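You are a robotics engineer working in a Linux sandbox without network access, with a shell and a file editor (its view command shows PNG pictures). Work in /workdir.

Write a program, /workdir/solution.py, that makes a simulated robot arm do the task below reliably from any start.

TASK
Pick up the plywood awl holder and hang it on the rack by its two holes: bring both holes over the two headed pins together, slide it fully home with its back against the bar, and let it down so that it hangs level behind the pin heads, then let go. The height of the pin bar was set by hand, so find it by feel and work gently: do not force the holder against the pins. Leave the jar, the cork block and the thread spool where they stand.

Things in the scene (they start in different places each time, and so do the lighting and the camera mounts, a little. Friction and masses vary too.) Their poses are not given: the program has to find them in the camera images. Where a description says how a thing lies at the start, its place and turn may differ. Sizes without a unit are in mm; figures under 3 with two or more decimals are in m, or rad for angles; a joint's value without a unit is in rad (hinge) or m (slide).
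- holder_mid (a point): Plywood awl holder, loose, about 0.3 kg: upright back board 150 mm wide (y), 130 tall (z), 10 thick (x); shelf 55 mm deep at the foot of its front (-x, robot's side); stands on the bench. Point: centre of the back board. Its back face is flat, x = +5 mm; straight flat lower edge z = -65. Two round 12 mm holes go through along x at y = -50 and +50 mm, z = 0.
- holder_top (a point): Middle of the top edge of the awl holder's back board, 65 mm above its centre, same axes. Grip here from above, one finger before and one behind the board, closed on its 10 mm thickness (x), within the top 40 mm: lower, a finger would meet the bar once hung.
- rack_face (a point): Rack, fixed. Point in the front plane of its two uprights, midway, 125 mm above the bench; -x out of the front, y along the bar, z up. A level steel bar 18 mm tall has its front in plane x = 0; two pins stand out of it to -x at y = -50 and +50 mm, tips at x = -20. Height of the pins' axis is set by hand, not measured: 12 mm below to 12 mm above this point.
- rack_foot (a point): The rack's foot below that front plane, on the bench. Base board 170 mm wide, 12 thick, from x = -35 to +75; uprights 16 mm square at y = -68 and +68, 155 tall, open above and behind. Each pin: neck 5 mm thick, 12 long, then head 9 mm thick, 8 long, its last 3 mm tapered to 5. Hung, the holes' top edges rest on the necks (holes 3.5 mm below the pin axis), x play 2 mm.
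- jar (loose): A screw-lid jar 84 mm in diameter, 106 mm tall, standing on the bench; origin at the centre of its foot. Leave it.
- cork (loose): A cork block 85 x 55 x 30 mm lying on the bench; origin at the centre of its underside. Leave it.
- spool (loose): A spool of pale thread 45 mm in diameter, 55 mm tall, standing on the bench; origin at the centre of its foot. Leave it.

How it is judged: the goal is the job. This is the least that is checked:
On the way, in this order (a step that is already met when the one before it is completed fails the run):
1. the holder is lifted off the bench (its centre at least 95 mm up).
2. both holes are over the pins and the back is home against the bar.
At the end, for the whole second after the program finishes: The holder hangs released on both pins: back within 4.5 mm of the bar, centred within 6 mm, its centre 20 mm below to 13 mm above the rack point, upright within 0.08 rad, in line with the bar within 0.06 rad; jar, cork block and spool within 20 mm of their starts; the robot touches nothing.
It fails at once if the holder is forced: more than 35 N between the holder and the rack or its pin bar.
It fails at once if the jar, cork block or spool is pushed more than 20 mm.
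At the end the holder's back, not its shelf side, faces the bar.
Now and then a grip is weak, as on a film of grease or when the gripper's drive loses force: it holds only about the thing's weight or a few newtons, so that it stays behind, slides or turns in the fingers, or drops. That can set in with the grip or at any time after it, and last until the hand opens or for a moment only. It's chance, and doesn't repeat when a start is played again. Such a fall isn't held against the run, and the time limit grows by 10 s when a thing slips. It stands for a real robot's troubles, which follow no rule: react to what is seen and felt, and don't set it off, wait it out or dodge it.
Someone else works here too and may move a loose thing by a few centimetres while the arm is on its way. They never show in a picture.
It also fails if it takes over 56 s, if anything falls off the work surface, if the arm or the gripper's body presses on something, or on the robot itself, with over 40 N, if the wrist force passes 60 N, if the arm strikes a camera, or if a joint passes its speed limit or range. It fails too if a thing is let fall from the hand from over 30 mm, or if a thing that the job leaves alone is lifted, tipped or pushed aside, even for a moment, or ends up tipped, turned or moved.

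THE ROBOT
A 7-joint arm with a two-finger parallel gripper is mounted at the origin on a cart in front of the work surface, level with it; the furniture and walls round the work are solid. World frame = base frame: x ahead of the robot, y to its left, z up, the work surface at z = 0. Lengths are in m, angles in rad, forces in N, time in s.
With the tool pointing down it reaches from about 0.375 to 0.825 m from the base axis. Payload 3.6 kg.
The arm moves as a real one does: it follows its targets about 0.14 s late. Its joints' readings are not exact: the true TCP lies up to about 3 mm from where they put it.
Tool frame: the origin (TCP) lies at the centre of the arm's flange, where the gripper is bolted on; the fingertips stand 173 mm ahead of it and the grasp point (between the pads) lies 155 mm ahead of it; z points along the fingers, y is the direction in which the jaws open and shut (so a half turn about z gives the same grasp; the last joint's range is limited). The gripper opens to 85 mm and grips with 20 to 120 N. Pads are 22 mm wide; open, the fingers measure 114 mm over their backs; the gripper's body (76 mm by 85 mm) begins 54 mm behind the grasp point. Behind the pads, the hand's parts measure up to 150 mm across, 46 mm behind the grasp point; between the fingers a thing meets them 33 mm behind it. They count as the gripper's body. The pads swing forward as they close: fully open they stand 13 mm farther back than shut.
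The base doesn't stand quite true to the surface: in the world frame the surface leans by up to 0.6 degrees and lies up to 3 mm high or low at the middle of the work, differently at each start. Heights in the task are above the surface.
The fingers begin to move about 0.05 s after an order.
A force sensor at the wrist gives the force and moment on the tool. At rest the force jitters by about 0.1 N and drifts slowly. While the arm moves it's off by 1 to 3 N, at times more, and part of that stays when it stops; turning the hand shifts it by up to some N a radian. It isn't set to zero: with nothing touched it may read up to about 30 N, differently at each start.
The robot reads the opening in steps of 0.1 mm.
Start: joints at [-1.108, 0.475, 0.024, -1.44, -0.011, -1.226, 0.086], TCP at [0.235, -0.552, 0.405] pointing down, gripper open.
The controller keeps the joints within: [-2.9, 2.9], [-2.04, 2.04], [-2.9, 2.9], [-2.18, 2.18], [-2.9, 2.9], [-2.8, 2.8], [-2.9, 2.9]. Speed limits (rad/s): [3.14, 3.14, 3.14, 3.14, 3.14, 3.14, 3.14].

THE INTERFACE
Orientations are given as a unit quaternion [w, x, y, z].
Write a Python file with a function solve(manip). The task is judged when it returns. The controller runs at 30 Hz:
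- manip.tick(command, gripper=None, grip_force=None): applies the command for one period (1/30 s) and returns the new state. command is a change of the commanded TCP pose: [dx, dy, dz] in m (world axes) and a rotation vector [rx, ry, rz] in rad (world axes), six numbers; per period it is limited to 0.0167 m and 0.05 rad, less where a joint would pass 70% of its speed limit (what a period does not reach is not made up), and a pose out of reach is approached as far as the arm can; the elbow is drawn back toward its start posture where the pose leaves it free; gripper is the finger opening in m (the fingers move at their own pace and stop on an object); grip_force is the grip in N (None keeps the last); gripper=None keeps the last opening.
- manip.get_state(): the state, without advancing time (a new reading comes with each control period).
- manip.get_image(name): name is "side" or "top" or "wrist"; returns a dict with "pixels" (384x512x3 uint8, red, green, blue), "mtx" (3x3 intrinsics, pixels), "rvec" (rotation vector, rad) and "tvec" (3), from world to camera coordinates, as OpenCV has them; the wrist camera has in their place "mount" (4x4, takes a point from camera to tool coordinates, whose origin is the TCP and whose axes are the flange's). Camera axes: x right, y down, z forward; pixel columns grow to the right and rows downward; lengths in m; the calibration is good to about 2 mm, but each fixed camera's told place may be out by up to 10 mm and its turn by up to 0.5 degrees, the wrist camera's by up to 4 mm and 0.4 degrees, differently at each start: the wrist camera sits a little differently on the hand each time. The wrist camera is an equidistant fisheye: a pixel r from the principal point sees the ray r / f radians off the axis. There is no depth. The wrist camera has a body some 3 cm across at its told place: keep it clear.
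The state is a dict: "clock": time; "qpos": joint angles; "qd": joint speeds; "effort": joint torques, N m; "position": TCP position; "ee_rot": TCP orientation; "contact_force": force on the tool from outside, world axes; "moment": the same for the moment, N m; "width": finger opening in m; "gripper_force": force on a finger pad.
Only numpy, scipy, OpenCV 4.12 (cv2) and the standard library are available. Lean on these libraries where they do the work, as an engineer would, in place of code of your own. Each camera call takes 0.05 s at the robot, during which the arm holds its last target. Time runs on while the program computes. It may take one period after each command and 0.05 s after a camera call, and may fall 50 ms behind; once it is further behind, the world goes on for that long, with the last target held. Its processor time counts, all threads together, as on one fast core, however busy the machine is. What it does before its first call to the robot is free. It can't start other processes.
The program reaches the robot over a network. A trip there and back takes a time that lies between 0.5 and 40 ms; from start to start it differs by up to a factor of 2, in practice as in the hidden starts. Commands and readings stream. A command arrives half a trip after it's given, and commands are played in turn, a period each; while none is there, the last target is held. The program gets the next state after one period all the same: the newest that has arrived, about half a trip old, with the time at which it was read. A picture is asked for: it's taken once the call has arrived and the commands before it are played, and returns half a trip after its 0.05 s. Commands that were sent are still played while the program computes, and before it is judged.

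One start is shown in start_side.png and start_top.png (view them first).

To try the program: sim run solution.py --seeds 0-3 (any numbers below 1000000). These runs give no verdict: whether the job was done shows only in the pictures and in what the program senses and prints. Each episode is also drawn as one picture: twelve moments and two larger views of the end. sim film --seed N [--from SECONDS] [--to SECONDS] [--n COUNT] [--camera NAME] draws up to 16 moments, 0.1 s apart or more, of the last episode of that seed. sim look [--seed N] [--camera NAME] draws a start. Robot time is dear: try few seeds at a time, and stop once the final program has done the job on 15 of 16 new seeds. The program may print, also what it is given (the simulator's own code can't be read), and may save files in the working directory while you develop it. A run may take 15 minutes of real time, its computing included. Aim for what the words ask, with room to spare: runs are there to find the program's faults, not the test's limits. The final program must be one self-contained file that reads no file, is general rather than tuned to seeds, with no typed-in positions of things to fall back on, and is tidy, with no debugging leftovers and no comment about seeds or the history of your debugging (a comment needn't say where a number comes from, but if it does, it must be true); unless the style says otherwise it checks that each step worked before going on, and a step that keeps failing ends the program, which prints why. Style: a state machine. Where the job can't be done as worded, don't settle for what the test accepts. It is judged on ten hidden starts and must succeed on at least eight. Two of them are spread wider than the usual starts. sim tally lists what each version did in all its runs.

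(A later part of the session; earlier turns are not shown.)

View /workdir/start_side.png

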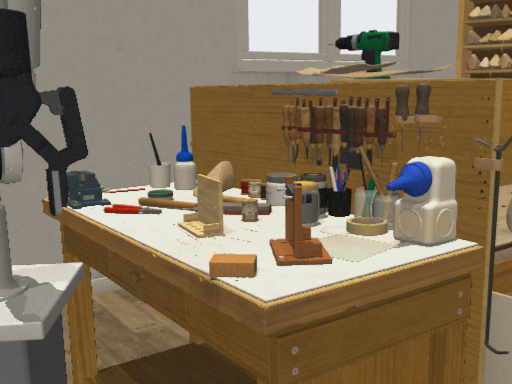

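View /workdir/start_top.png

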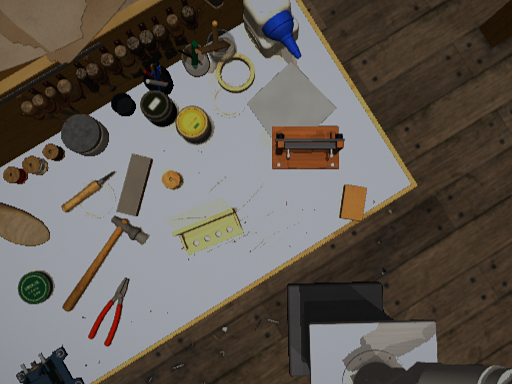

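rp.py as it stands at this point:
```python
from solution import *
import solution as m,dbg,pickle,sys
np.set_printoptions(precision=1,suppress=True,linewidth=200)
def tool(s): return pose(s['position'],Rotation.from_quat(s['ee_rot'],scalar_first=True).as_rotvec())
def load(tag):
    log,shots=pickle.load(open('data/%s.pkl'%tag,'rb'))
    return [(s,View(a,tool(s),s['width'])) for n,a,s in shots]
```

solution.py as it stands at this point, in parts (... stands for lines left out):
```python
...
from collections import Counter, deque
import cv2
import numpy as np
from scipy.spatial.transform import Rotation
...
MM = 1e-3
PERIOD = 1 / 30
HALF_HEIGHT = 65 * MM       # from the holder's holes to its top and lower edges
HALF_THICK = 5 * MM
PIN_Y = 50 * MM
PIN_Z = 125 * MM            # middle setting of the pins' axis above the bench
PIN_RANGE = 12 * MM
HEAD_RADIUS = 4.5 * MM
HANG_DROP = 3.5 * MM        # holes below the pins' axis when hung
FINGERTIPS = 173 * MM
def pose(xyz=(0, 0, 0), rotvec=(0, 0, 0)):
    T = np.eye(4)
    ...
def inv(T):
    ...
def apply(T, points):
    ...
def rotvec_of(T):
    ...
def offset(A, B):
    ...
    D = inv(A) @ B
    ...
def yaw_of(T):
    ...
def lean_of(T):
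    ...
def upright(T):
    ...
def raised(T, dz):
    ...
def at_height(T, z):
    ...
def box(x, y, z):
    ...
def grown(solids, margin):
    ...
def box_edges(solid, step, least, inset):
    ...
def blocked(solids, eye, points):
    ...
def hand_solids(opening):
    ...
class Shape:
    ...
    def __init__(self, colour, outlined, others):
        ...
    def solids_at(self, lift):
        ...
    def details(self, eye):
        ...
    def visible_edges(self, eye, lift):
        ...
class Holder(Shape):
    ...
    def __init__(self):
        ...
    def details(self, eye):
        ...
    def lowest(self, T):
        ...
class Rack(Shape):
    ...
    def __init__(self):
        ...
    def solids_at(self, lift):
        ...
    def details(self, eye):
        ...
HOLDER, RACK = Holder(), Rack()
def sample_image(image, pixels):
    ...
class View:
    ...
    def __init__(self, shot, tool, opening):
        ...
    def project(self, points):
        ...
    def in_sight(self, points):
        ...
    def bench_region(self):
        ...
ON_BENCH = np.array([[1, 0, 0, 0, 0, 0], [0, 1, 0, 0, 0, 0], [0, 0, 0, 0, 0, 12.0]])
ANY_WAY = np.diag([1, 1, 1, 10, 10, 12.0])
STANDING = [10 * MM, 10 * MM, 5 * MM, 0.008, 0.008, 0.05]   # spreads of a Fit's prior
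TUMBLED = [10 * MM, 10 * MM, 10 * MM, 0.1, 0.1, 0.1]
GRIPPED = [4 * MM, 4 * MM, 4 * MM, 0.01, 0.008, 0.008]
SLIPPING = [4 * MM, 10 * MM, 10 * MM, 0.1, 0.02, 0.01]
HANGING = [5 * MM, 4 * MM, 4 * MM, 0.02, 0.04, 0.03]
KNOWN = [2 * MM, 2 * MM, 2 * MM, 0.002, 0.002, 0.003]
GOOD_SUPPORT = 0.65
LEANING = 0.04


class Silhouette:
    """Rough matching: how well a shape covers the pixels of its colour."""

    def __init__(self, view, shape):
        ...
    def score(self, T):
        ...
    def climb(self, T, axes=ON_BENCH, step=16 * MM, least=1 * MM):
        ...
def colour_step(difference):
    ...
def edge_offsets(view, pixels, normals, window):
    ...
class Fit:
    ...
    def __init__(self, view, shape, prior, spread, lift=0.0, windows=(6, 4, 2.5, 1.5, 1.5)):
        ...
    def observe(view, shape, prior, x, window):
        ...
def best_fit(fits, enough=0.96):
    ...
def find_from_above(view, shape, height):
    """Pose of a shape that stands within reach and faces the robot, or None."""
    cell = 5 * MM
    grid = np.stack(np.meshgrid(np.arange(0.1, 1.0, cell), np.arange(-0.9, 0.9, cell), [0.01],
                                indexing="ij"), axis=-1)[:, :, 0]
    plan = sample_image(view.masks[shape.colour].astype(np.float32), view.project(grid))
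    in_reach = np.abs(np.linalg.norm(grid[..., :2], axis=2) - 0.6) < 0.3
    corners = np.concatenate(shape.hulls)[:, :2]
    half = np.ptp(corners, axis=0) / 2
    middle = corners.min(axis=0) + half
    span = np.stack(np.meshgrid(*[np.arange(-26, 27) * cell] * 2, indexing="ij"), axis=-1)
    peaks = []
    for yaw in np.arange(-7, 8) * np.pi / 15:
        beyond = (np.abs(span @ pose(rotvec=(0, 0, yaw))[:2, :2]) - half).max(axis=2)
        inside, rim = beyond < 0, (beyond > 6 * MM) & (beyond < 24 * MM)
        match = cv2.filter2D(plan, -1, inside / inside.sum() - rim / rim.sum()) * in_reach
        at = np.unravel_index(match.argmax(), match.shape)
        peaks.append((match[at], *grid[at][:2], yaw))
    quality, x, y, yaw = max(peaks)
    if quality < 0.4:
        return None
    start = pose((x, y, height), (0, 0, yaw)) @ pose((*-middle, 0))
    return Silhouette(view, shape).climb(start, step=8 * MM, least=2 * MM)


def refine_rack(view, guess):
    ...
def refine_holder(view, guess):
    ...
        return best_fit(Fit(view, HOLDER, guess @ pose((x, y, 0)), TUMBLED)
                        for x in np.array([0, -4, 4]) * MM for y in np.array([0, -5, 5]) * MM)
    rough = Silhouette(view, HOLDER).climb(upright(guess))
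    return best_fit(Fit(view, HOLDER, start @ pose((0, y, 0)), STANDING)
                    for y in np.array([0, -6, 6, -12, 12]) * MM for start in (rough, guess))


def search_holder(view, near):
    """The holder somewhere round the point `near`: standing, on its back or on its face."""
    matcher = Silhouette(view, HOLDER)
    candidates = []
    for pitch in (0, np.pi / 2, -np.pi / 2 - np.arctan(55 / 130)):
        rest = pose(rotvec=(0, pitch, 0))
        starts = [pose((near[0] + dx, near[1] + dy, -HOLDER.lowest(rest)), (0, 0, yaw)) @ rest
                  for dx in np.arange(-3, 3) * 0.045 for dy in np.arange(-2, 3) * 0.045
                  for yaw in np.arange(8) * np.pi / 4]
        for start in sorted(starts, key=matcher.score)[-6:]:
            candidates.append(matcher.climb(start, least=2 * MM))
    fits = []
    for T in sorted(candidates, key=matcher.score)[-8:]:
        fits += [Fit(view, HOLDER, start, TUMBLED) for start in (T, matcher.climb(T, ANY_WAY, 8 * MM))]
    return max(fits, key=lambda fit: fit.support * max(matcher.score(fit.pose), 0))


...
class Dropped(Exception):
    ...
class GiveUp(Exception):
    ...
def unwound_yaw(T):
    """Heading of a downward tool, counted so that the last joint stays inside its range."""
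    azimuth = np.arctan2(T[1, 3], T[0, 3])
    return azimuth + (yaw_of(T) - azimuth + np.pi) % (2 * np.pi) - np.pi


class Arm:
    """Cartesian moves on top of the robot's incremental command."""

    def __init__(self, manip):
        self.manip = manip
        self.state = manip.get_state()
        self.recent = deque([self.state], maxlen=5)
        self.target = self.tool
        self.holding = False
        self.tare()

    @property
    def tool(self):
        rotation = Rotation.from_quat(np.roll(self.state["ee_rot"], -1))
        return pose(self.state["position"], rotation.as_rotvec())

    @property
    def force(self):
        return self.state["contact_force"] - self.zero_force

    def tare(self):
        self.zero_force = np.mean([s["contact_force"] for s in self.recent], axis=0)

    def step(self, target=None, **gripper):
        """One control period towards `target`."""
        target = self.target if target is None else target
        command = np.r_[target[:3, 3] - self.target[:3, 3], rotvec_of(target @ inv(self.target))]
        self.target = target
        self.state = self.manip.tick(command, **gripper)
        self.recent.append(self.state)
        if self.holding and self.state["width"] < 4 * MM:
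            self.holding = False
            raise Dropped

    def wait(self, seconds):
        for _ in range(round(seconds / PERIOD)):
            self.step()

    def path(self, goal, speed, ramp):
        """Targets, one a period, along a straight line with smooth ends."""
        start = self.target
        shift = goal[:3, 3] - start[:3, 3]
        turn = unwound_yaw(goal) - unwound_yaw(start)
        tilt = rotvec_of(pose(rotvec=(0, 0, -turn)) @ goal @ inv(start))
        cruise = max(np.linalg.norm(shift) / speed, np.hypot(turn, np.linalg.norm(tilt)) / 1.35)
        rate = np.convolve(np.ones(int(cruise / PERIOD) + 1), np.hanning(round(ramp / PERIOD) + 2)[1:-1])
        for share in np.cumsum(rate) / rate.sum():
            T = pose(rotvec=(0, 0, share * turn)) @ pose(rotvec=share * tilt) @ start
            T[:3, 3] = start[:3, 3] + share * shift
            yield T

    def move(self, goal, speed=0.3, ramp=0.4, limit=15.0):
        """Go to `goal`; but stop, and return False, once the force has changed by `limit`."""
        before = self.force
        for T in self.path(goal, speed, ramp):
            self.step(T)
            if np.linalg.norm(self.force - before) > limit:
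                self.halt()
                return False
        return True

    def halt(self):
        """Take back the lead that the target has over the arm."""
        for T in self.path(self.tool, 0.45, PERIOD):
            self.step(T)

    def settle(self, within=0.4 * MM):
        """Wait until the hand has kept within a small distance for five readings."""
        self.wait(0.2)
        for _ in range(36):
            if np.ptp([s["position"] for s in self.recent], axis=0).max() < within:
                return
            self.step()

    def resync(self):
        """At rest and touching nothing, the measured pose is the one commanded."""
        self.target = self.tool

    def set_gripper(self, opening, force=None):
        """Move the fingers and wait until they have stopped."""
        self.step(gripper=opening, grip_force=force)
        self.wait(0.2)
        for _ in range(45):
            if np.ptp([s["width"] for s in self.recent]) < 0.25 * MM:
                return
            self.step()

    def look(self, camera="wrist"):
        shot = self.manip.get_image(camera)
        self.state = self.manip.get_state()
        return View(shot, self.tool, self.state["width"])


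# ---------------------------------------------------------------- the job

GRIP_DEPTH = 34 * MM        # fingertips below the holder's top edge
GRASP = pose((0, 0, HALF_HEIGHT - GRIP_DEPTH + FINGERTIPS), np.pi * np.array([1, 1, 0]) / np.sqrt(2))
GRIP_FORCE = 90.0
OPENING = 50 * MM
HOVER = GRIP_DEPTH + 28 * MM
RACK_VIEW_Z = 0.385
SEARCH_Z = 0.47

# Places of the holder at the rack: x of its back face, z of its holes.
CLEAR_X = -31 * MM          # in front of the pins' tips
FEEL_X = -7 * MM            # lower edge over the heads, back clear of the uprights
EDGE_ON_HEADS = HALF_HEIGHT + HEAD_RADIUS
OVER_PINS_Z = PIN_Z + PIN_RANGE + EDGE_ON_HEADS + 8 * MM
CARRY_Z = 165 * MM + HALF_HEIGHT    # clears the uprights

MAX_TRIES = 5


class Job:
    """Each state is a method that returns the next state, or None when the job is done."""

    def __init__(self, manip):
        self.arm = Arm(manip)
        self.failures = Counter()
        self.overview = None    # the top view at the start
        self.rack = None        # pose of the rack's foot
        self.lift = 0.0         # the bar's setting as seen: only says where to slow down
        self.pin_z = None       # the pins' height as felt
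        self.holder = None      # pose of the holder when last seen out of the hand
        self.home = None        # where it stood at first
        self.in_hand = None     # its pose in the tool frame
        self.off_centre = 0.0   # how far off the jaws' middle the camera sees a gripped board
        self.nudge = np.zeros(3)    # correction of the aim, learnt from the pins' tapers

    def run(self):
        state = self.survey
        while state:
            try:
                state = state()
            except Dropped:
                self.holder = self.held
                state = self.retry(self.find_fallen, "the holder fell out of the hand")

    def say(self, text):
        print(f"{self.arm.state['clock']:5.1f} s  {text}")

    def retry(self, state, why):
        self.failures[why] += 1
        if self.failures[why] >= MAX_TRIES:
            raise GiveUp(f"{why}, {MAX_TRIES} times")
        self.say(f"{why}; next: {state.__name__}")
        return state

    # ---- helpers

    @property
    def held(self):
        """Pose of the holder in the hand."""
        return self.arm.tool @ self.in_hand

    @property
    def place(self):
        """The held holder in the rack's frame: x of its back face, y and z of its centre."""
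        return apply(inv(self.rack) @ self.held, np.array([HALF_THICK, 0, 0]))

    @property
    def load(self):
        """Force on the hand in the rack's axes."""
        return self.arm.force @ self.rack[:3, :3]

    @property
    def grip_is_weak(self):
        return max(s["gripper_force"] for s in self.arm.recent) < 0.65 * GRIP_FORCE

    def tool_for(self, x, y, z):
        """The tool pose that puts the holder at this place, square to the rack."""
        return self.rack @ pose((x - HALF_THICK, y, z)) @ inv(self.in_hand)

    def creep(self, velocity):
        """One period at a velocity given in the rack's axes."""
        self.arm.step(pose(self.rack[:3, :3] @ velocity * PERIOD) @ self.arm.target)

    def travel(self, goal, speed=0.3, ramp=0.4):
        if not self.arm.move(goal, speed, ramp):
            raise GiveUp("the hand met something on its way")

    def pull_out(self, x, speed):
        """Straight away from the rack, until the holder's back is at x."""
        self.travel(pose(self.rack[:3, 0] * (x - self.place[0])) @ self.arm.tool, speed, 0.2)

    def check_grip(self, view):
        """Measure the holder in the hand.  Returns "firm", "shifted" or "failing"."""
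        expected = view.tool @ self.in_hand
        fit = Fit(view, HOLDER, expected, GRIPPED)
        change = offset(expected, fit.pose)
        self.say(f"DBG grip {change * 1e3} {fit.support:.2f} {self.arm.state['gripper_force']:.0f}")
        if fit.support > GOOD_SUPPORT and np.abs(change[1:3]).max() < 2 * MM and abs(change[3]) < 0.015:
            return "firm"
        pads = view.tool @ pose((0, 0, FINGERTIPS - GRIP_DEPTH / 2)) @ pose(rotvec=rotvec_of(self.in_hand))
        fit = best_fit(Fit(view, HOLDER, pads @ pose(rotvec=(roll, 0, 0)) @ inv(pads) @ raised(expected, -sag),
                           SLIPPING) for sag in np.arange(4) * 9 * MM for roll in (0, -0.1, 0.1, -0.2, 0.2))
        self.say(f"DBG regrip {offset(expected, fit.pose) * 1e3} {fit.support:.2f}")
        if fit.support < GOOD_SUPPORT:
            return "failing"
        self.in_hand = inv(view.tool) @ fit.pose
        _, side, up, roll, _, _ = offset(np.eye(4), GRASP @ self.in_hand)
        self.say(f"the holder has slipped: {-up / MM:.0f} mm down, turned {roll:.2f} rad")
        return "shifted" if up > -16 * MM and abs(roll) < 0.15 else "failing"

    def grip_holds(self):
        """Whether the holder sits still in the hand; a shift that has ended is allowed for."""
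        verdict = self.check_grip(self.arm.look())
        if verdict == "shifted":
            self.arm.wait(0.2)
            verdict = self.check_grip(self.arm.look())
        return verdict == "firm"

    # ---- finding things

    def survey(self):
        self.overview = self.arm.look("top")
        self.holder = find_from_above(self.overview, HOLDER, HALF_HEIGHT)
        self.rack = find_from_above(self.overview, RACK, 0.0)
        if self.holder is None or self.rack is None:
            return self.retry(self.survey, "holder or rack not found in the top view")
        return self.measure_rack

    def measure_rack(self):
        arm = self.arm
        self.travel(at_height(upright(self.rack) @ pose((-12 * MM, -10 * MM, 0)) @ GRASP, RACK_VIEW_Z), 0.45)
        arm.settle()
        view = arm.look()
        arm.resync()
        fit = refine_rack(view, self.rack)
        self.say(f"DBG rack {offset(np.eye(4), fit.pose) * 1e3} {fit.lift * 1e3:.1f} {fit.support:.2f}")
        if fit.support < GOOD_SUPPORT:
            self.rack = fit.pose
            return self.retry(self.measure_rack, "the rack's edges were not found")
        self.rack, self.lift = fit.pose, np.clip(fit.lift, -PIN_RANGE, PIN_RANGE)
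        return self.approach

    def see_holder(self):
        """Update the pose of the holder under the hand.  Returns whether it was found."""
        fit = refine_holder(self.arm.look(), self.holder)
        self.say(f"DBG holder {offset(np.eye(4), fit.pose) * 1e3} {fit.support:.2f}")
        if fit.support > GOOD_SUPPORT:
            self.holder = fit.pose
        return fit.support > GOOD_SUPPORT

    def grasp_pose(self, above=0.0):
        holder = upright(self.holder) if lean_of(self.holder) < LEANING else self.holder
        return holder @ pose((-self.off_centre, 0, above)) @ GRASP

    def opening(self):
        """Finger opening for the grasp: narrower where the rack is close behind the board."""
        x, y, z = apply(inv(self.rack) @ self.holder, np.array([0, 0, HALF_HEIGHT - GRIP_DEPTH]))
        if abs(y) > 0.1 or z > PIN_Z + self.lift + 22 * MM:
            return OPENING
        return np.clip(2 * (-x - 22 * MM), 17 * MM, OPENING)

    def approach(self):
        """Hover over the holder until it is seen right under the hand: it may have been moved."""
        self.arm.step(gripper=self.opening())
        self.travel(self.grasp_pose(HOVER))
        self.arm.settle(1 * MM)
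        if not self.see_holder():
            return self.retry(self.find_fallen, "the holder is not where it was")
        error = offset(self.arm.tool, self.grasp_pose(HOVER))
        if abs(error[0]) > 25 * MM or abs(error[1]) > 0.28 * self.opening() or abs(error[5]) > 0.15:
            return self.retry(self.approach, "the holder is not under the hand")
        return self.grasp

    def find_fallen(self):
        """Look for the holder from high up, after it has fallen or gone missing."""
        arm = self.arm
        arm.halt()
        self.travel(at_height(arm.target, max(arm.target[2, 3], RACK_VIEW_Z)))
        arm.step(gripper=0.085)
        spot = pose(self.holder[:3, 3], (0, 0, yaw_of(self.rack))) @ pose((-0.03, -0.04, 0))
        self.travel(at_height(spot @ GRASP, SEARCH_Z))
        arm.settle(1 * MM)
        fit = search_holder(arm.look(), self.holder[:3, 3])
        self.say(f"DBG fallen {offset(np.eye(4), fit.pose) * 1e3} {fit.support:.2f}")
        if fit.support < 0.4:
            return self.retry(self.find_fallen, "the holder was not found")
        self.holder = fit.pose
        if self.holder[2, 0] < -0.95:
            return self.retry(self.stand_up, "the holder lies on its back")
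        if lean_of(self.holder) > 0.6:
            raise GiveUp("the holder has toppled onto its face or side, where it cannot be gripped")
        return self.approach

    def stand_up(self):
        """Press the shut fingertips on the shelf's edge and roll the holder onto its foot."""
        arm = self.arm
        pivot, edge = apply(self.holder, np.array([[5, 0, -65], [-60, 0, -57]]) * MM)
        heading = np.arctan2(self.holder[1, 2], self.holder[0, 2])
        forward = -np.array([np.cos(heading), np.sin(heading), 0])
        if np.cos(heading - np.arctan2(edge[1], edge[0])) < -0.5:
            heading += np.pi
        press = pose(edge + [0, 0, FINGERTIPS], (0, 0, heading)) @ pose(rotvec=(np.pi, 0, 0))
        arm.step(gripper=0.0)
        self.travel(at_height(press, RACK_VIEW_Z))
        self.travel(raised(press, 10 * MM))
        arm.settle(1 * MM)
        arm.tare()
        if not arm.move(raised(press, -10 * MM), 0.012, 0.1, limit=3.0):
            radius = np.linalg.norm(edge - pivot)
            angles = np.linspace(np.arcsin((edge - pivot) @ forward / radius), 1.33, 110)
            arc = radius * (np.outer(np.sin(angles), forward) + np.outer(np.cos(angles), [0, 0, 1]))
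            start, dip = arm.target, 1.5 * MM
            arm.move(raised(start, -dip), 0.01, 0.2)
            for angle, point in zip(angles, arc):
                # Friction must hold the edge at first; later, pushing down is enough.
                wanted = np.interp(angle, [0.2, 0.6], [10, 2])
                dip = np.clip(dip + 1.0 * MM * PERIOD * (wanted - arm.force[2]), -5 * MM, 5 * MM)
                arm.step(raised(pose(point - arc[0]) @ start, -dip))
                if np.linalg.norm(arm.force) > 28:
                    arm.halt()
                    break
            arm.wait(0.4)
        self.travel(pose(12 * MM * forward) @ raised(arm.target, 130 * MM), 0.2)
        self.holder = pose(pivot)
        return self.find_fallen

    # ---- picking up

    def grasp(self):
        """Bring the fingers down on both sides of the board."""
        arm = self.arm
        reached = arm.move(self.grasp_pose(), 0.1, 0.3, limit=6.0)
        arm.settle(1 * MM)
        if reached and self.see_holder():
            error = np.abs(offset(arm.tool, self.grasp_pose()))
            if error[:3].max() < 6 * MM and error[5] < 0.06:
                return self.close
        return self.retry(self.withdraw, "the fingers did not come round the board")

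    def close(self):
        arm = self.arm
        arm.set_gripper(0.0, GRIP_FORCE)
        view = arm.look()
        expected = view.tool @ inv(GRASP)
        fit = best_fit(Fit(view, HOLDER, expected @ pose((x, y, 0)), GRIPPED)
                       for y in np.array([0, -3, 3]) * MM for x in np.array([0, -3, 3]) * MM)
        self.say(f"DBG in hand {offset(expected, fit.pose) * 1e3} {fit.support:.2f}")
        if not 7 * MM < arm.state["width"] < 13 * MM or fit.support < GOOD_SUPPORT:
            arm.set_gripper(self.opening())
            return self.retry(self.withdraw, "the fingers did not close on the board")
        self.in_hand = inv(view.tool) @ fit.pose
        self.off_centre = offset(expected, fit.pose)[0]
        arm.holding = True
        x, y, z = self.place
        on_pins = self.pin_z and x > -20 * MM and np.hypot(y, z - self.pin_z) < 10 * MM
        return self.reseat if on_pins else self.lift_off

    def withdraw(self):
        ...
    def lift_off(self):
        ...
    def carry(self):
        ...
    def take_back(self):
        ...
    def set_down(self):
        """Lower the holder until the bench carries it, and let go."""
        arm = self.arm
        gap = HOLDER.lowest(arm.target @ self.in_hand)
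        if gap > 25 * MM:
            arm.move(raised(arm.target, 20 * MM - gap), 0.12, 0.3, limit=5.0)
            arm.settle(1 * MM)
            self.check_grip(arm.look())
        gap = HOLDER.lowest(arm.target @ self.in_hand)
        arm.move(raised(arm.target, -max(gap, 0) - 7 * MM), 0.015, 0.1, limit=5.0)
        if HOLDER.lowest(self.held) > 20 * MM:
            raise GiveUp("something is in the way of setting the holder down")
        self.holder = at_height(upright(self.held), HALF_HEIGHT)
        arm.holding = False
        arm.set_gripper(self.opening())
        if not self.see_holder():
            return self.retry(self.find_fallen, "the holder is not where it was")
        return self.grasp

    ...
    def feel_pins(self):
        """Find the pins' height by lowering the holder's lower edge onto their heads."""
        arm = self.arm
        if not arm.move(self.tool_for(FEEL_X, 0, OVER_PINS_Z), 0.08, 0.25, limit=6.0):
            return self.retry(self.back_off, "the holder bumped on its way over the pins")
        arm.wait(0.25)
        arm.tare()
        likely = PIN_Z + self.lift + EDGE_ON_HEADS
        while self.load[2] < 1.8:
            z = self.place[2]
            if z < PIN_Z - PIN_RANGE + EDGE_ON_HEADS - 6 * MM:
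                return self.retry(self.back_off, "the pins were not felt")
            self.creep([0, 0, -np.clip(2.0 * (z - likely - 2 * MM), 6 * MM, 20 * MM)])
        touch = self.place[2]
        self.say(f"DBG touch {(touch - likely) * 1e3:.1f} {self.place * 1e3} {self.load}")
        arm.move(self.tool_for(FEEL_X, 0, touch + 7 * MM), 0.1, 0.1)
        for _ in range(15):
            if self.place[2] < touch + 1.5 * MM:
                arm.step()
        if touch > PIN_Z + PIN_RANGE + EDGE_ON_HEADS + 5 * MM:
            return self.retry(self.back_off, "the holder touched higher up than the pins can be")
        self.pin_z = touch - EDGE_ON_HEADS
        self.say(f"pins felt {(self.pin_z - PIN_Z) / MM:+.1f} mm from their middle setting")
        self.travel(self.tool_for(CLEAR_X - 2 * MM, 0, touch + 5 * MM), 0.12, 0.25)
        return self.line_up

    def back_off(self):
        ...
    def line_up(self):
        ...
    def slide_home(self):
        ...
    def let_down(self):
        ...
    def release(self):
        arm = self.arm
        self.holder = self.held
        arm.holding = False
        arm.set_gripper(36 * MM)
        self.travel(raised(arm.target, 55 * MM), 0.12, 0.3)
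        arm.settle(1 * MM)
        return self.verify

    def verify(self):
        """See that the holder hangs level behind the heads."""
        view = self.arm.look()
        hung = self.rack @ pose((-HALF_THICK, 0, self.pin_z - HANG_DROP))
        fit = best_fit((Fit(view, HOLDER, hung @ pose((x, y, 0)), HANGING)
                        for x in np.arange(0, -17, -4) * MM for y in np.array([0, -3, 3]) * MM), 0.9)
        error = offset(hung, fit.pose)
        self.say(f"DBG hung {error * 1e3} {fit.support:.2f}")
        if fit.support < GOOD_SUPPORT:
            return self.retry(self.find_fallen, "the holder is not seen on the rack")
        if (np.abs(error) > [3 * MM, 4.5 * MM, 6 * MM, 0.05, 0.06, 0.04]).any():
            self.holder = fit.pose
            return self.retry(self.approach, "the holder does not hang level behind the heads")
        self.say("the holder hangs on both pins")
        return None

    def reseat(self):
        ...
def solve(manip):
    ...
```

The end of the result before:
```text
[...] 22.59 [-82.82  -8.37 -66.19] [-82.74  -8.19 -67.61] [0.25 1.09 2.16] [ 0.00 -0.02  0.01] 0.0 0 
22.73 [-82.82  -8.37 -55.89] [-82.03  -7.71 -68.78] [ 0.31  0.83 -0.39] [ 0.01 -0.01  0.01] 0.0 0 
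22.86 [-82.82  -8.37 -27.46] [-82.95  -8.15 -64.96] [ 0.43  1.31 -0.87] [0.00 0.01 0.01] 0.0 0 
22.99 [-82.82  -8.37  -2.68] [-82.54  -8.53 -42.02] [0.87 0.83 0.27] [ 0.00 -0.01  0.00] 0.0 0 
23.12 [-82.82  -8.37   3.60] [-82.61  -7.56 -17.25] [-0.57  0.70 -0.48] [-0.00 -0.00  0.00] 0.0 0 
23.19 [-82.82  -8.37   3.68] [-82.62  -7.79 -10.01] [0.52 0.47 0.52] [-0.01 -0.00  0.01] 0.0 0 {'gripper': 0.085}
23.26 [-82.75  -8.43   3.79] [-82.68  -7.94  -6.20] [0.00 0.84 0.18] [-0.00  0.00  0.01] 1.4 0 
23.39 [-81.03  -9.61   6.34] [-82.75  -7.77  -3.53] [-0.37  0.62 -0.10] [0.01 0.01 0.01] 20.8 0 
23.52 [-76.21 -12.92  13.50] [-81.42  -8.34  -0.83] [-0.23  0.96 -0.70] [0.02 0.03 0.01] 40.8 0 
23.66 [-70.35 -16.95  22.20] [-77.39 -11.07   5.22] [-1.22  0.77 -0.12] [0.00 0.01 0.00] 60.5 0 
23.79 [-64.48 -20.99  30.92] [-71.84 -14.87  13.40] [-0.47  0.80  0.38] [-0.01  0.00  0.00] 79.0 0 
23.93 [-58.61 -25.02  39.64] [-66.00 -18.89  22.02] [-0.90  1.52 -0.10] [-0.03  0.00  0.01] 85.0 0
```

```bash
cd /workdir; python3 - <<'E'
s=open('solution.py').read()
def rep(a,b):
    global s
    assert s.count(a)==1,a
    s=s.replace(a,b)
def between(a,b,new):
    global s
    i=s.index(a);j=s.index(b,i);s=s[:i]+new+s[j:]
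between('        if not arm.move(raised(press, -10','    # ---- picking up','''        if arm.move(raised(press, -10 * MM), 0.007, 0.1, limit=2.0):
            self.say("the shelf's edge was not felt")
        else:
            radius = np.linalg.norm(edge - pivot)
            angles = np.linspace(np.arcsin((edge - pivot) @ forward / radius), 1.33, 110)
            arc = radius * (np.outer(np.sin(angles), forward) + np.outer(np.cos(angles), [0, 0, 1]))
            start, dip = arm.target, 0.5 * MM
            for angle, point in zip(angles, arc):
                # Friction must hold the edge at first; later, pushing down is enough.
                wanted = np.interp(angle, [0.2, 0.6], [10, 2])
                dip = np.clip(dip + MM * PERIOD * (wanted - arm.force[2]), -5 * MM, 5 * MM)
                arm.step(raised(pose(point - arc[0]) @ start, -dip))
                if np.linalg.norm(arm.force) > 28:
                    arm.halt()
                    break
            arm.wait(0.4)
        self.travel(at_height(pose(12 * MM * forward) @ arm.target, RACK_VIEW_Z))
        self.holder = pose(pivot + [0, 0, HALF_HEIGHT], (0, 0, np.arctan2(-forward[1], -forward[0])))
        return self.find_fallen

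''')
rep('''        if np.cos(heading - np.arctan2(edge[1], edge[0])) < -0.5:
''','''        if np.cos(heading - np.arctan2(edge[1], edge[0])) < -0.5:   # keeps the last joint in range
''')
rep('''        arm.halt()
        self.travel(at_height(arm.target, max''','''        self.travel(at_height(arm.target, max''')
rep('''                self.holder = self.held
                state =''','''                self.holder = self.held
                self.arm.halt()
                state =''')
between('        while self.load[2] < 1.8:','        self.say(f"DBG touch','''        sideways = deque(maxlen=15)
        for _ in range(round(7 / PERIOD)):
            _, y, touch = self.place
            sideways.append(y)
            if self.load[2] > 1.8 or touch < PIN_Z - PIN_RANGE + EDGE_ON_HEADS - 6 * MM:
                break
            self.creep([0, 0, -np.clip(2.0 * (touch - likely - 2 * MM), 6 * MM, 20 * MM)])
        if self.load[2] <= 1.8:
            return self.retry(self.back_off, "the pins were not felt")
        # The slow descent shows how far sideways the arm runs from its target.
        arm.target = pose(self.rack[:3, 1] * np.median(sideways)) @ arm.target
''')
rep('''    plan = sample_image(view.masks[shape.colour].astype(np.float32), view.project(grid))''',
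'''    mask = view.masks[shape.colour] & view.bench_region()
    plan = sample_image(mask.astype(np.float32), view.project(grid))''')
rep('''    if quality < 0.4:''','''    print("DBG quality", quality)
    if quality < 0.35:''')
open('src.py','w').write(s)
E
cat > mk.sh <<'E'
grep -v DBG src.py > solution.py
(cat src.py; cat $2 /dev/null; echo "TAG='$1'"; cat devwrap.py) > dev.py
E
cat > inject3.py <<'E'

_n = Counter()
def _tag(self): return int(abs(self.overview.to_camera[0, 3]) * 1e5)
_weak = Job.grip_is_weak.fget
def weak(self):
    _n["w"] += 1
    return _weak(self) or _n["w"] == {29404: 2, 29046: 3, 29153: 3}.get(_tag(self))
Job.grip_is_weak = property(weak)
_slide = Job.slide_home
def slide_home(self):
    _n["s"] += 1
    if _tag(self) == 25657 and _n["s"] == 1:
        self.arm.move(self.tool_for(-0.007, 0, self.pin_z), 0.012, 0.1); self.arm.settle()
        return self.release
    if _tag(self) == 26209 and _n["s"] == 1:
        self.arm.move(self.tool_for(-0.028, 0.0022, self.pin_z + 0.0018), 0.012, 0.1); self.arm.settle()
    return _slide(self)
Job.slide_home = slide_home
E
sh mk.sh g inject3.py
python3 - <<'E' | tr '\n' ' '
import src,pickle,glob
from rp import tool
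for f in sorted(glob.glob('data/c_*.pkl')+glob.glob('data/b_*.pkl')+glob.glob('data/a_*.pkl')):
    n,a,s=pickle.load(open(f,'rb'))[1][0];V=src.View(a,tool(s),.085);src.find_from_above(V,src.HOLDER,.065);src.find_from_above(V,src.RACK,0)
E
for k in 0-1 6-7; do sim run dev.py --seeds $k | grep -v 'DBG \(rack\|qual\|holder\)'; done
```

```text
DBG quality 0.88478214 DBG quality 0.72332853 DBG quality 0.90009594 DBG quality 0.71670824 DBG quality 0.9064118 DBG quality 0.7829072 DBG quality 0.93248785 DBG quality 0.7692732 DBG quality 0.9250892 DBG quality 0.74550474 DBG quality 0.78948385 DBG quality 0.79418844 DBG quality 0.85883075 DBG quality 0.79009396 DBG quality 0.92783767 DBG quality 0.75528884 DBG quality 0.9371936 DBG quality 0.76967895 DBG quality 0.9174406 DBG quality 0.74178904 DBG quality 0.91545016 DBG quality 0.7390707 DBG quality 0.9177291 DBG quality 0.7549579 DBG quality 0.78948385 DBG quality 0.79418844 DBG quality 0.8894833 DBG quality 0.7505387 DBG quality 0.95150256 DBG quality 0.76638526 DBG quality 0.91974974 DBG quality 0.7294672 DBG quality 0.85268253 DBG quality 0.7233839 seed 0: ran (27.85 s, 0.35 s of it while the program computed)
  peaks (forces smoothed over 0.04 s; joint_speed as a share of its limit): {'wrist_N': 12.74, 'joint_speed': 0.26}
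  printed:
      6.6 s  DBG in hand [ 1.1 -0.7 -0.3  1.   7.   0.5] 0.95
      7.4 s  DBG grip [ 0.  -0.1 -0.1 -0.   0.  -0.1] 0.95 88
      8.2 s  the grip is failing; next: set_down
     10.1 s  DBG grip [-0.  -0.  -0.3  0.1  0.6  0. ] 0.98 88
     13.4 s  DBG in hand [ 1.1 -0.5 -0.3 -0.   7.5 -0.2] 0.96
     14.1 s  DBG grip [ 0.  -0.  -0.4 -0.1  0.3  0.2] 0.96 88
     16.2 s  DBG grip [ 0.2  0.1 -0.5 -1.2 -0.1  0.5] 0.95 88
     18.7 s  DBG touch 0.1 [ -6.8   0.5 197.5] [-0.2  0.6  3.2]
     19.1 s  pins felt +3.0 mm from their middle setting
     20.7 s  DBG grip [ 0.1  0.1 -0.3 -1.  -0.   1.2] 0.93 88
     24.0 s  DBG home [  0.2  -0.5 127.8] [-3.5 -0.7  1. ] [0. 0.]
     25.0 s  DBG seated [  0.4   0.3 124.5] -3.5 [-5.1  0.1 10.1]
     26.5 s  DBG hung [ 0.2  0.4  0.3 -2.5 -6.1  1.1] 0.97
     26.5 s  the holder hangs on both pins
    saved g_29404
seed 1: ran (28.82 s, 0.28 s of it while the program computed)
  peaks (forces smoothed over 0.04 s; joint_speed as a share of its limit): {'wrist_N': 9.64, 'joint_speed': 0.23}
  printed:
      7.0 s  DBG in hand [-2.9 -0.8 -0.6 -3.9  6.8  1.1] 0.99
      7.7 s  DBG grip [ 0.2 -0.  -0.7 -0.2 -1.8  0.6] 0.98 88
      9.9 s  DBG grip [ 0.3  0.1 -0.6  0.8 -2.8  0.7] 0.99 88
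      9.9 s  the grip is failing; next: take_back
     12.1 s  DBG grip [ 0.1  0.1 -0.8 -0.2 -1.8  0.3] 0.97 88
     15.6 s  DBG in hand [-3.1 -0.4 -0.3 -1.8  9.8  0.5] 0.99
     16.3 s  DBG grip [ 0.3 -0.1 -0.7 -0.6 -3.4  0.3] 0.94 88
     17.9 s  DBG grip [ 0.4 -0.  -0.7 -0.2 -3.9  0.4] 0.99 88
     19.9 s  DBG touch 0.7 [ -6.1   0.5 203.6] [-0.4  0.4  2.1]
     20.3 s  pins felt +9.1 mm from their middle setting
     21.9 s  DBG grip [ 0.3 -0.  -0.7 -0.  -3.2  0.2] 0.99 88
     24.9 s  DBG home [ -0.1  -0.  133.9] [-2.9  0.3  0.7] [0. 0.]
     25.9 s  DBG seated [ -0.1   0.1 130.5] -3.6 [-2.3  1.1  8.1]
     27.5 s  DBG hung [ 0.1 -0.2 -0.7 -3.4 -2.7  1.7] 0.96
     27.5 s  the holder hangs on both pins
    saved g_29046
seed 0 drawn, picture: /workdir/pics/film_42_0.png
seed 1 drawn, picture: /workdir/pics/film_42_1.png
2 run
seed 6: ran (22.92 s, 0.82 s of it while the program computed)
  peaks (forces smoothed over 0.04 s; joint_speed as a share of its limit): {'wrist_N': 35.65, 'joint_speed': 0.42}
  printed:
      6.5 s  DBG in hand [ 1.   0.7  0.3 -3.5  7.6  1. ] 0.99
      7.2 s  DBG grip [ 0.2 -0.1 -0.6 -1.3 -2.  -0.4] 1.00 88
      9.3 s  DBG grip [ 0.3  0.5 -0.1 -4.8 -3.2  1.2] 0.99 88
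     11.7 s  DBG touch 0.0 [ -6.7   0.5 200.1] [-0.1  0.1  2.7]
     12.0 s  pins felt +5.6 mm from their middle setting
     13.6 s  DBG grip [ 0.2  0.1 -0.2 -1.2 -2.7  0.3] 1.00 88
     17.4 s  DBG hung [ -1.1  -0.2  -1.9  -0.5 -15.3   1.9] 0.64
     17.4 s  the holder is not seen on the rack; next: find_fallen
     19.1 s  DBG fallen [657.2 191.9  95.7 -23.5 -25.  -65.4] 0.66
     21.2 s  the fingers did not come round the board; next: withdraw
     21.6 s  giving up: the hand met something on its way
    saved g_25657
seed 7: ran (22.13 s, 0.28 s of it while the program computed)
  peaks (forces smoothed over 0.04 s; joint_speed as a share of its limit): {'wrist_N': 8.56, 'joint_speed': 0.24}
  printed:
      6.3 s  DBG in hand [-0.9  0.2  0.7  1.8 -0.8  1.9] 1.00
      7.1 s  DBG grip [ 0.  -0.   0.2 -0.4 -0.3 -0.6] 0.99 88
      8.9 s  DBG grip [ 0.1 -0.  -0.2 -0.3  0.4  0.6] 0.97 88
     12.3 s  DBG touch -0.5 [ -6.9   0.6 183.1] [-0.2  0.6  3.1]
     12.7 s  pins felt -11.4 mm from their middle setting
     14.3 s  DBG grip [ 0.1 -0.   0.4  0.2 -0.8  1.4] 0.93 88
     18.1 s  DBG home [  0.1   1.7 114.2] [-2.7  0.5  0.5] [-1.7 -0.9]
     19.3 s  DBG seated [  0.2   0.5 110.2] -3.4 [-1.  -0.2  5. ]
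     20.8 s  DBG hung [ 0.2  0.   0.7 -0.9 -4.9  2.3] 0.98
     20.8 s  the holder hangs on both pins
    saved g_26209
seed 6 drawn, picture: /workdir/pics/film_44_6.png
seed 7 drawn, picture: /workdir/pics/film_44_7.png
2 run
```

```bash
cd /workdir; cat > t10.py <<'E'
from rp import *
S=load('g_25657');R=refine_rack(S[1][1],find_from_above(S[0][1],RACK,0)).pose
hung=R@pose((-.005,0,.1306-.0035));I=[]
for s,V in S[8:]:
    print(s['clock'])
    ff=[Fit(V,HOLDER,hung@pose((x*MM,0,z*MM),(0,p,0)),TUMBLED) for x in range(0,-25,-4) for p in(0,-.1,-.2,-.3) for z in (0,-30)]
    ff.sort(key=lambda f:-f.support)
    for f in ff[:3]:print(offset(hung,f.pose)*1e3,f.support)
    I+=[dbg.draw(m,V,[],3,(150,60,370,330)),dbg.draw(m,V,[(HOLDER,ff[0].pose,0)],3,(150,60,370,330))]
dbg.sheet(I,2)
E
python3 t10.py; sim film --seed 6 --from 15 --to 22 --n 12
```

View /workdir/pics/o.png

```text
17.375
[ -6.2   0.1   2.    1.8 -98.1   1.2] 0.918801505677697
[ -6.2   0.1   1.7   1.2 -97.9   1.4] 0.9009211805155918
[ -6.2   0.1   1.7   1.3 -97.9   1.5] 0.892206641775078
19.05
[ -7.    0.9   1.9   1.8 -98.6   2.8] 0.8558299354991887
[ -7.    0.9   1.9   2.1 -98.5   2.9] 0.8558234201237301
[ -7.1   0.9   1.9   2.1 -98.4   3. ] 0.8558047420571778
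20.5417
[ -6.3   0.2   1.7  -1.1 -83.6  -1.5] 0.9367460890567829
[ -6.3   1.1   0.8 -16.  -81.9  -1.1] 0.918032786885246
[ -6.3   1.    0.8 -16.  -81.8  -1.4] 0.918032786885246
picture: /workdir/pics/part_0_6.png
```

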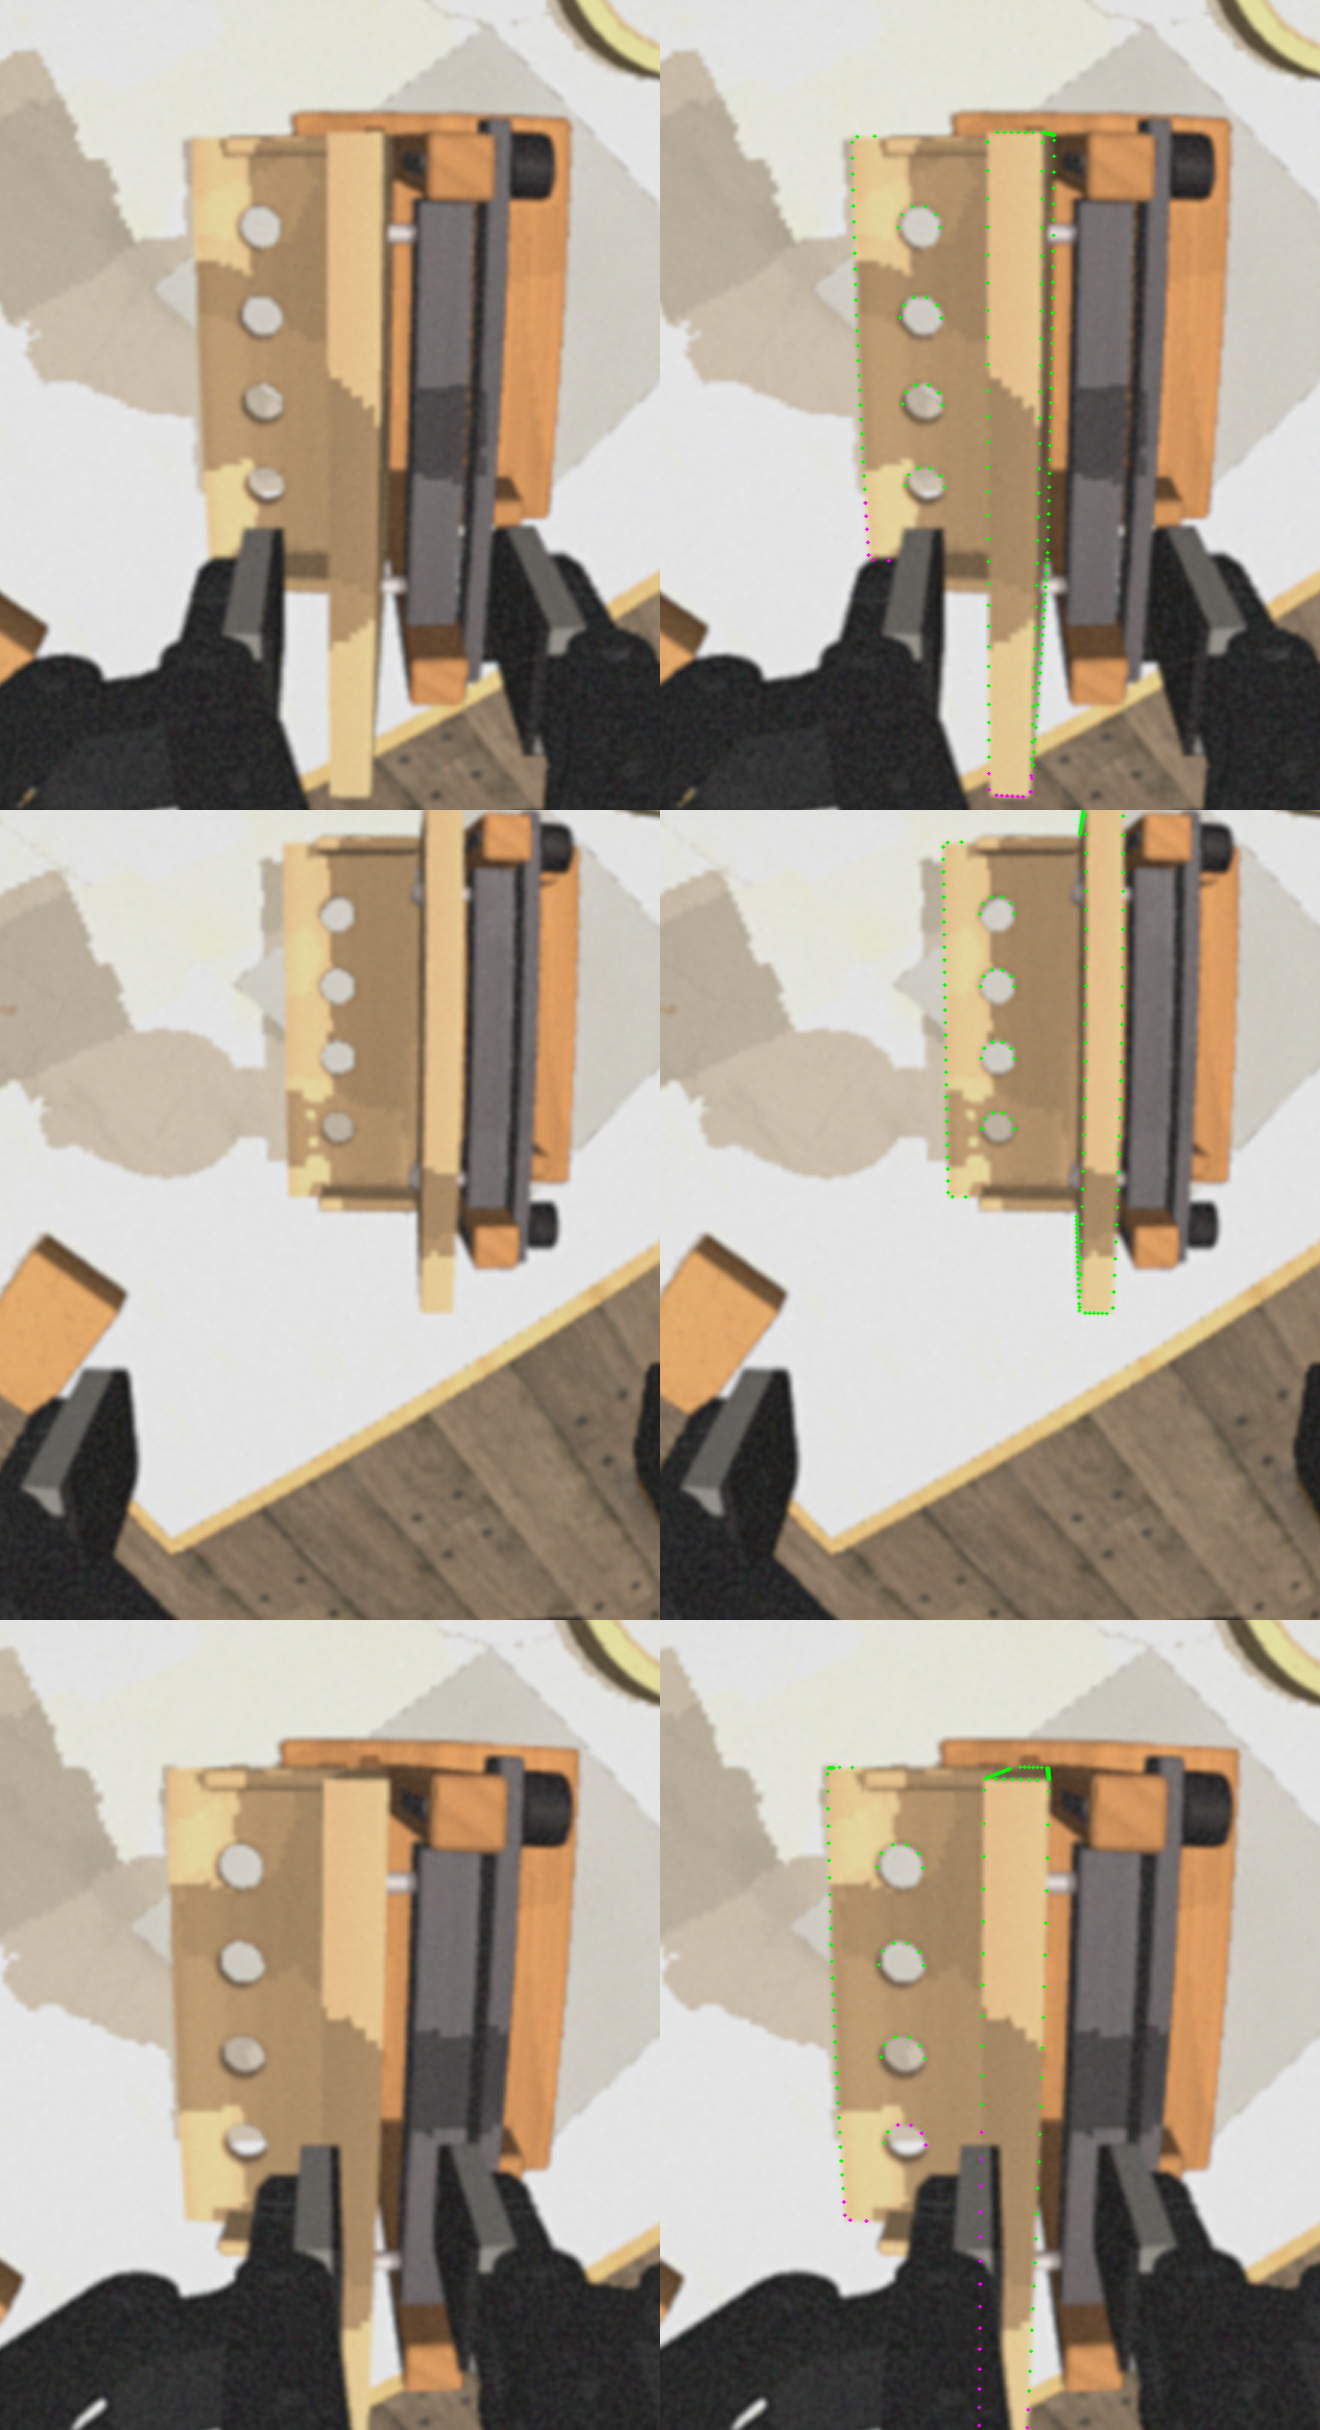

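```bash
cd /workdir; python3 - <<'E'
s=open('src.py').read()
def rep(a,b):
    global s
    assert s.count(a)==1,a
    s=s.replace(a,b)
def between(a,b,new):
    global s
    i=s.index(a);j=s.index(b,i);s=s[:i]+new+s[j:]
rep('GOOD_SUPPORT = 0.65','GOOD_SUPPORT = 0.72')
rep('''but stop, and return False, once the force has changed by `limit`."""''','''but stop, and return False, once the force has grown by `limit`."""''')
rep('''            if np.linalg.norm(self.force - before) > limit:''','''            if np.linalg.norm(self.force - before) > limit and self.force @ self.force > before @ before:''')
rep('''def search_holder(''','''def fit_on_pins(view, hung):
    """The holder on the pins: at `hung`, or short of it and leaning on the uprights with its foot."""
    return best_fit(Fit(view, HOLDER, hung @ pose((x, y, 0), (0, x / HALF_HEIGHT, 0)), HANGING)
                    for y in np.array([0, -3, 3]) * MM for x in np.arange(0, -17, -3) * MM)


def search_holder(''')
between('        hung = self.rack @ pose((-HALF','        self.say(f"DBG hung','''        fit = fit_on_pins(self.arm.look(), self.hung)
        error = offset(self.hung, fit.pose)
''')
rep('''behind the heads."""
        view = self.arm.look()
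''','''behind the heads."""
''')
rep('''    @property
    def load(self):''','''    @property
    def hung(self):
        """Pose of the holder when the job is done."""
        return self.rack @ pose((-HALF_THICK, 0, self.pin_z - HANG_DROP))

    @property
    def load(self):''')
rep('''        fit = search_holder(arm.look(), self.holder[:3, 3])
''','''        view = arm.look()
        fit = search_holder(view, self.holder[:3, 3])
        if self.pin_z is not None:
            fit = best_fit([fit, fit_on_pins(view, self.hung)])
''')
rep('if fit.support < 0.4:','if fit.support < 0.5:')
rep('''        reached = arm.move(self.grasp_pose(), 0.1, 0.3, limit=6.0)
''','''        by_rack = np.linalg.norm((self.holder - self.rack)[:2, 3]) < 60 * MM
        arm.tare()
        reached = arm.move(self.grasp_pose(), 0.04 if by_rack else 0.1, 0.3, limit=6.0)
''')
rep('''        gap = HOLDER.lowest(arm.target @ self.in_hand)
        if gap > 25 * MM:
''','''        arm.tare()
        gap = HOLDER.lowest(arm.target @ self.in_hand)
        if gap > 25 * MM:
''')
rep('on_pins = self.pin_z and x','on_pins = self.pin_z is not None and x')
rep('''        if not arm.move(self.tool_for(FEEL_X, 0, OVER''','''        arm.tare()
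        if not arm.move(self.tool_for(FEEL_X, 0, OVER''')
rep('''        self.holder = self.held
        arm.holding = False
        arm.set_gripper(36''','''        self.holder = self.held
        arm.holding = False
        arm.set_gripper(36''')
open('src.py','w').write(s)
E
sh mk.sh h inject3.py; sim run dev.py --seeds 6-6 | grep -v 'DBG \(rack\|qual\)'; sh mk.sh i inject2.py; sim run dev.py --seeds 5-5 | grep -v 'DBG \(rack\|qual\)'
```

```text
seed 6: ran (29.52 s, 0.54 s of it while the program computed)
  peaks (forces smoothed over 0.04 s; joint_speed as a share of its limit): {'wrist_N': 13.15, 'joint_speed': 0.42}
  printed:
      4.7 s  DBG holder [ 521.6  211.1   68.2   -0.7   10.4 -580.5] 0.98
      5.9 s  DBG holder [ 521.9  211.2   68.4   -1.3    9.7 -580.4] 1.00
      6.5 s  DBG in hand [ 1.   0.7  0.6 -4.4  7.7  0.8] 1.00
      7.2 s  DBG grip [ 0.1 -0.1 -0.7 -0.9 -1.7 -0.4] 1.00 88
      9.3 s  DBG grip [ 0.3  0.5  0.1 -3.5 -3.6  1.1] 0.99 88
     11.7 s  DBG touch -0.1 [ -6.7   0.5 200. ] [ 0.  -0.   2.3]
     12.0 s  pins felt +5.5 mm from their middle setting
     13.6 s  DBG grip [ 0.2  0.1 -0.1 -0.2 -3.   0.7] 1.00 88
     17.4 s  DBG hung [ -6.1  -0.1   1.9   1.2 -97.    1.2] 0.92
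     17.4 s  the holder does not hang level behind the heads; next: approach
     18.4 s  DBG holder [655.3 186.6 131.7  -3.9 -88.5 -67.9] 0.94
     20.6 s  DBG holder [655.5 186.7 131.   -5.3 -87.3 -67.8] 0.99
     21.1 s  DBG in hand [ 1.2  0.1 -0.4 -1.2  4.1  0.2] 1.00
     24.9 s  DBG home [ -2.9   0.1 129.6] [-2.7 -1.5  0.3] [-0.4  0.3]
     26.6 s  DBG seated [  0.2   0.2 124.8] -5.7 [-2.6 -0.4  5.2]
     28.1 s  DBG hung [-0.  -0.9 -0.   1.9 -4.3  0.8] 0.97
     28.1 s  the holder hangs on both pins
    saved h_25657
seed 6 drawn, picture: /workdir/pics/film_45_6.png
1 run
seed 5: ran (42.75 s, 1.74 s of it while the program computed)
  peaks (forces smoothed over 0.04 s; joint_speed as a share of its limit): {'wrist_N': 24.11, 'joint_speed': 0.44}
  printed:
      5.1 s  DBG holder [394.5 272.3  60.3   5.8  -0.6 560.9] 0.90
      6.6 s  DBG holder [393.5 272.4  60.1   8.1   0.  562.2] 0.89
      7.3 s  DBG in hand [ 1.   0.2  0.5  6.6  2.5 -2.7] 0.92
      8.1 s  DBG grip [ 0.1  0.   0.3 -0.  -1.7 -0. ] 0.85 88
     13.2 s  DBG fallen [ 458.8  311.3    0.1 -431.  1526.6  441.5] 0.92
     13.2 s  the holder lies on its back; next: stand_up
     23.8 s  DBG fallen [397.6 273.   60.    5.4  -2.5 557.3] 1.00
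     25.6 s  DBG holder [395.  272.8  57.7   2.7   1.5 555.1] 0.93
     27.0 s  DBG holder [395.1 273.1  60.3   6.9  -1.2 555.4] 0.94
     27.7 s  DBG in hand [ 1.3 -0.4  3.1  5.3 -0.8 -2.9] 0.93
     28.5 s  DBG grip [ 0.  -0.   0.3  0.5 -0.7 -0.1] 0.93 88
     30.6 s  DBG grip [ 0.1  0.3 -0.1 -3.5 -0.1 -0.9] 0.97 88
     33.3 s  DBG touch -0.2 [ -6.9   0.8 193.1] [-0.1  0.3  2. ]
     33.7 s  pins felt -1.4 mm from their middle setting
     35.4 s  DBG grip [ 0.1  0.1  0.  -2.  -0.3  0.3] 0.91 88
     38.6 s  DBG home [ -0.1  -0.5 123.1] [-2.9 -0.6  0.8] [0. 0.]
     39.7 s  DBG seated [  0.1   0.3 120. ] -3.6 [-5.9  1.1 11.1]
     41.2 s  DBG hung [ 0.2  0.8  1.  -4.8 -6.8  1.8] 0.96
     41.2 s  the holder hangs on both pins
    saved i_28947
seed 5 drawn, picture: /workdir/pics/film_46_5.png
1 run
```

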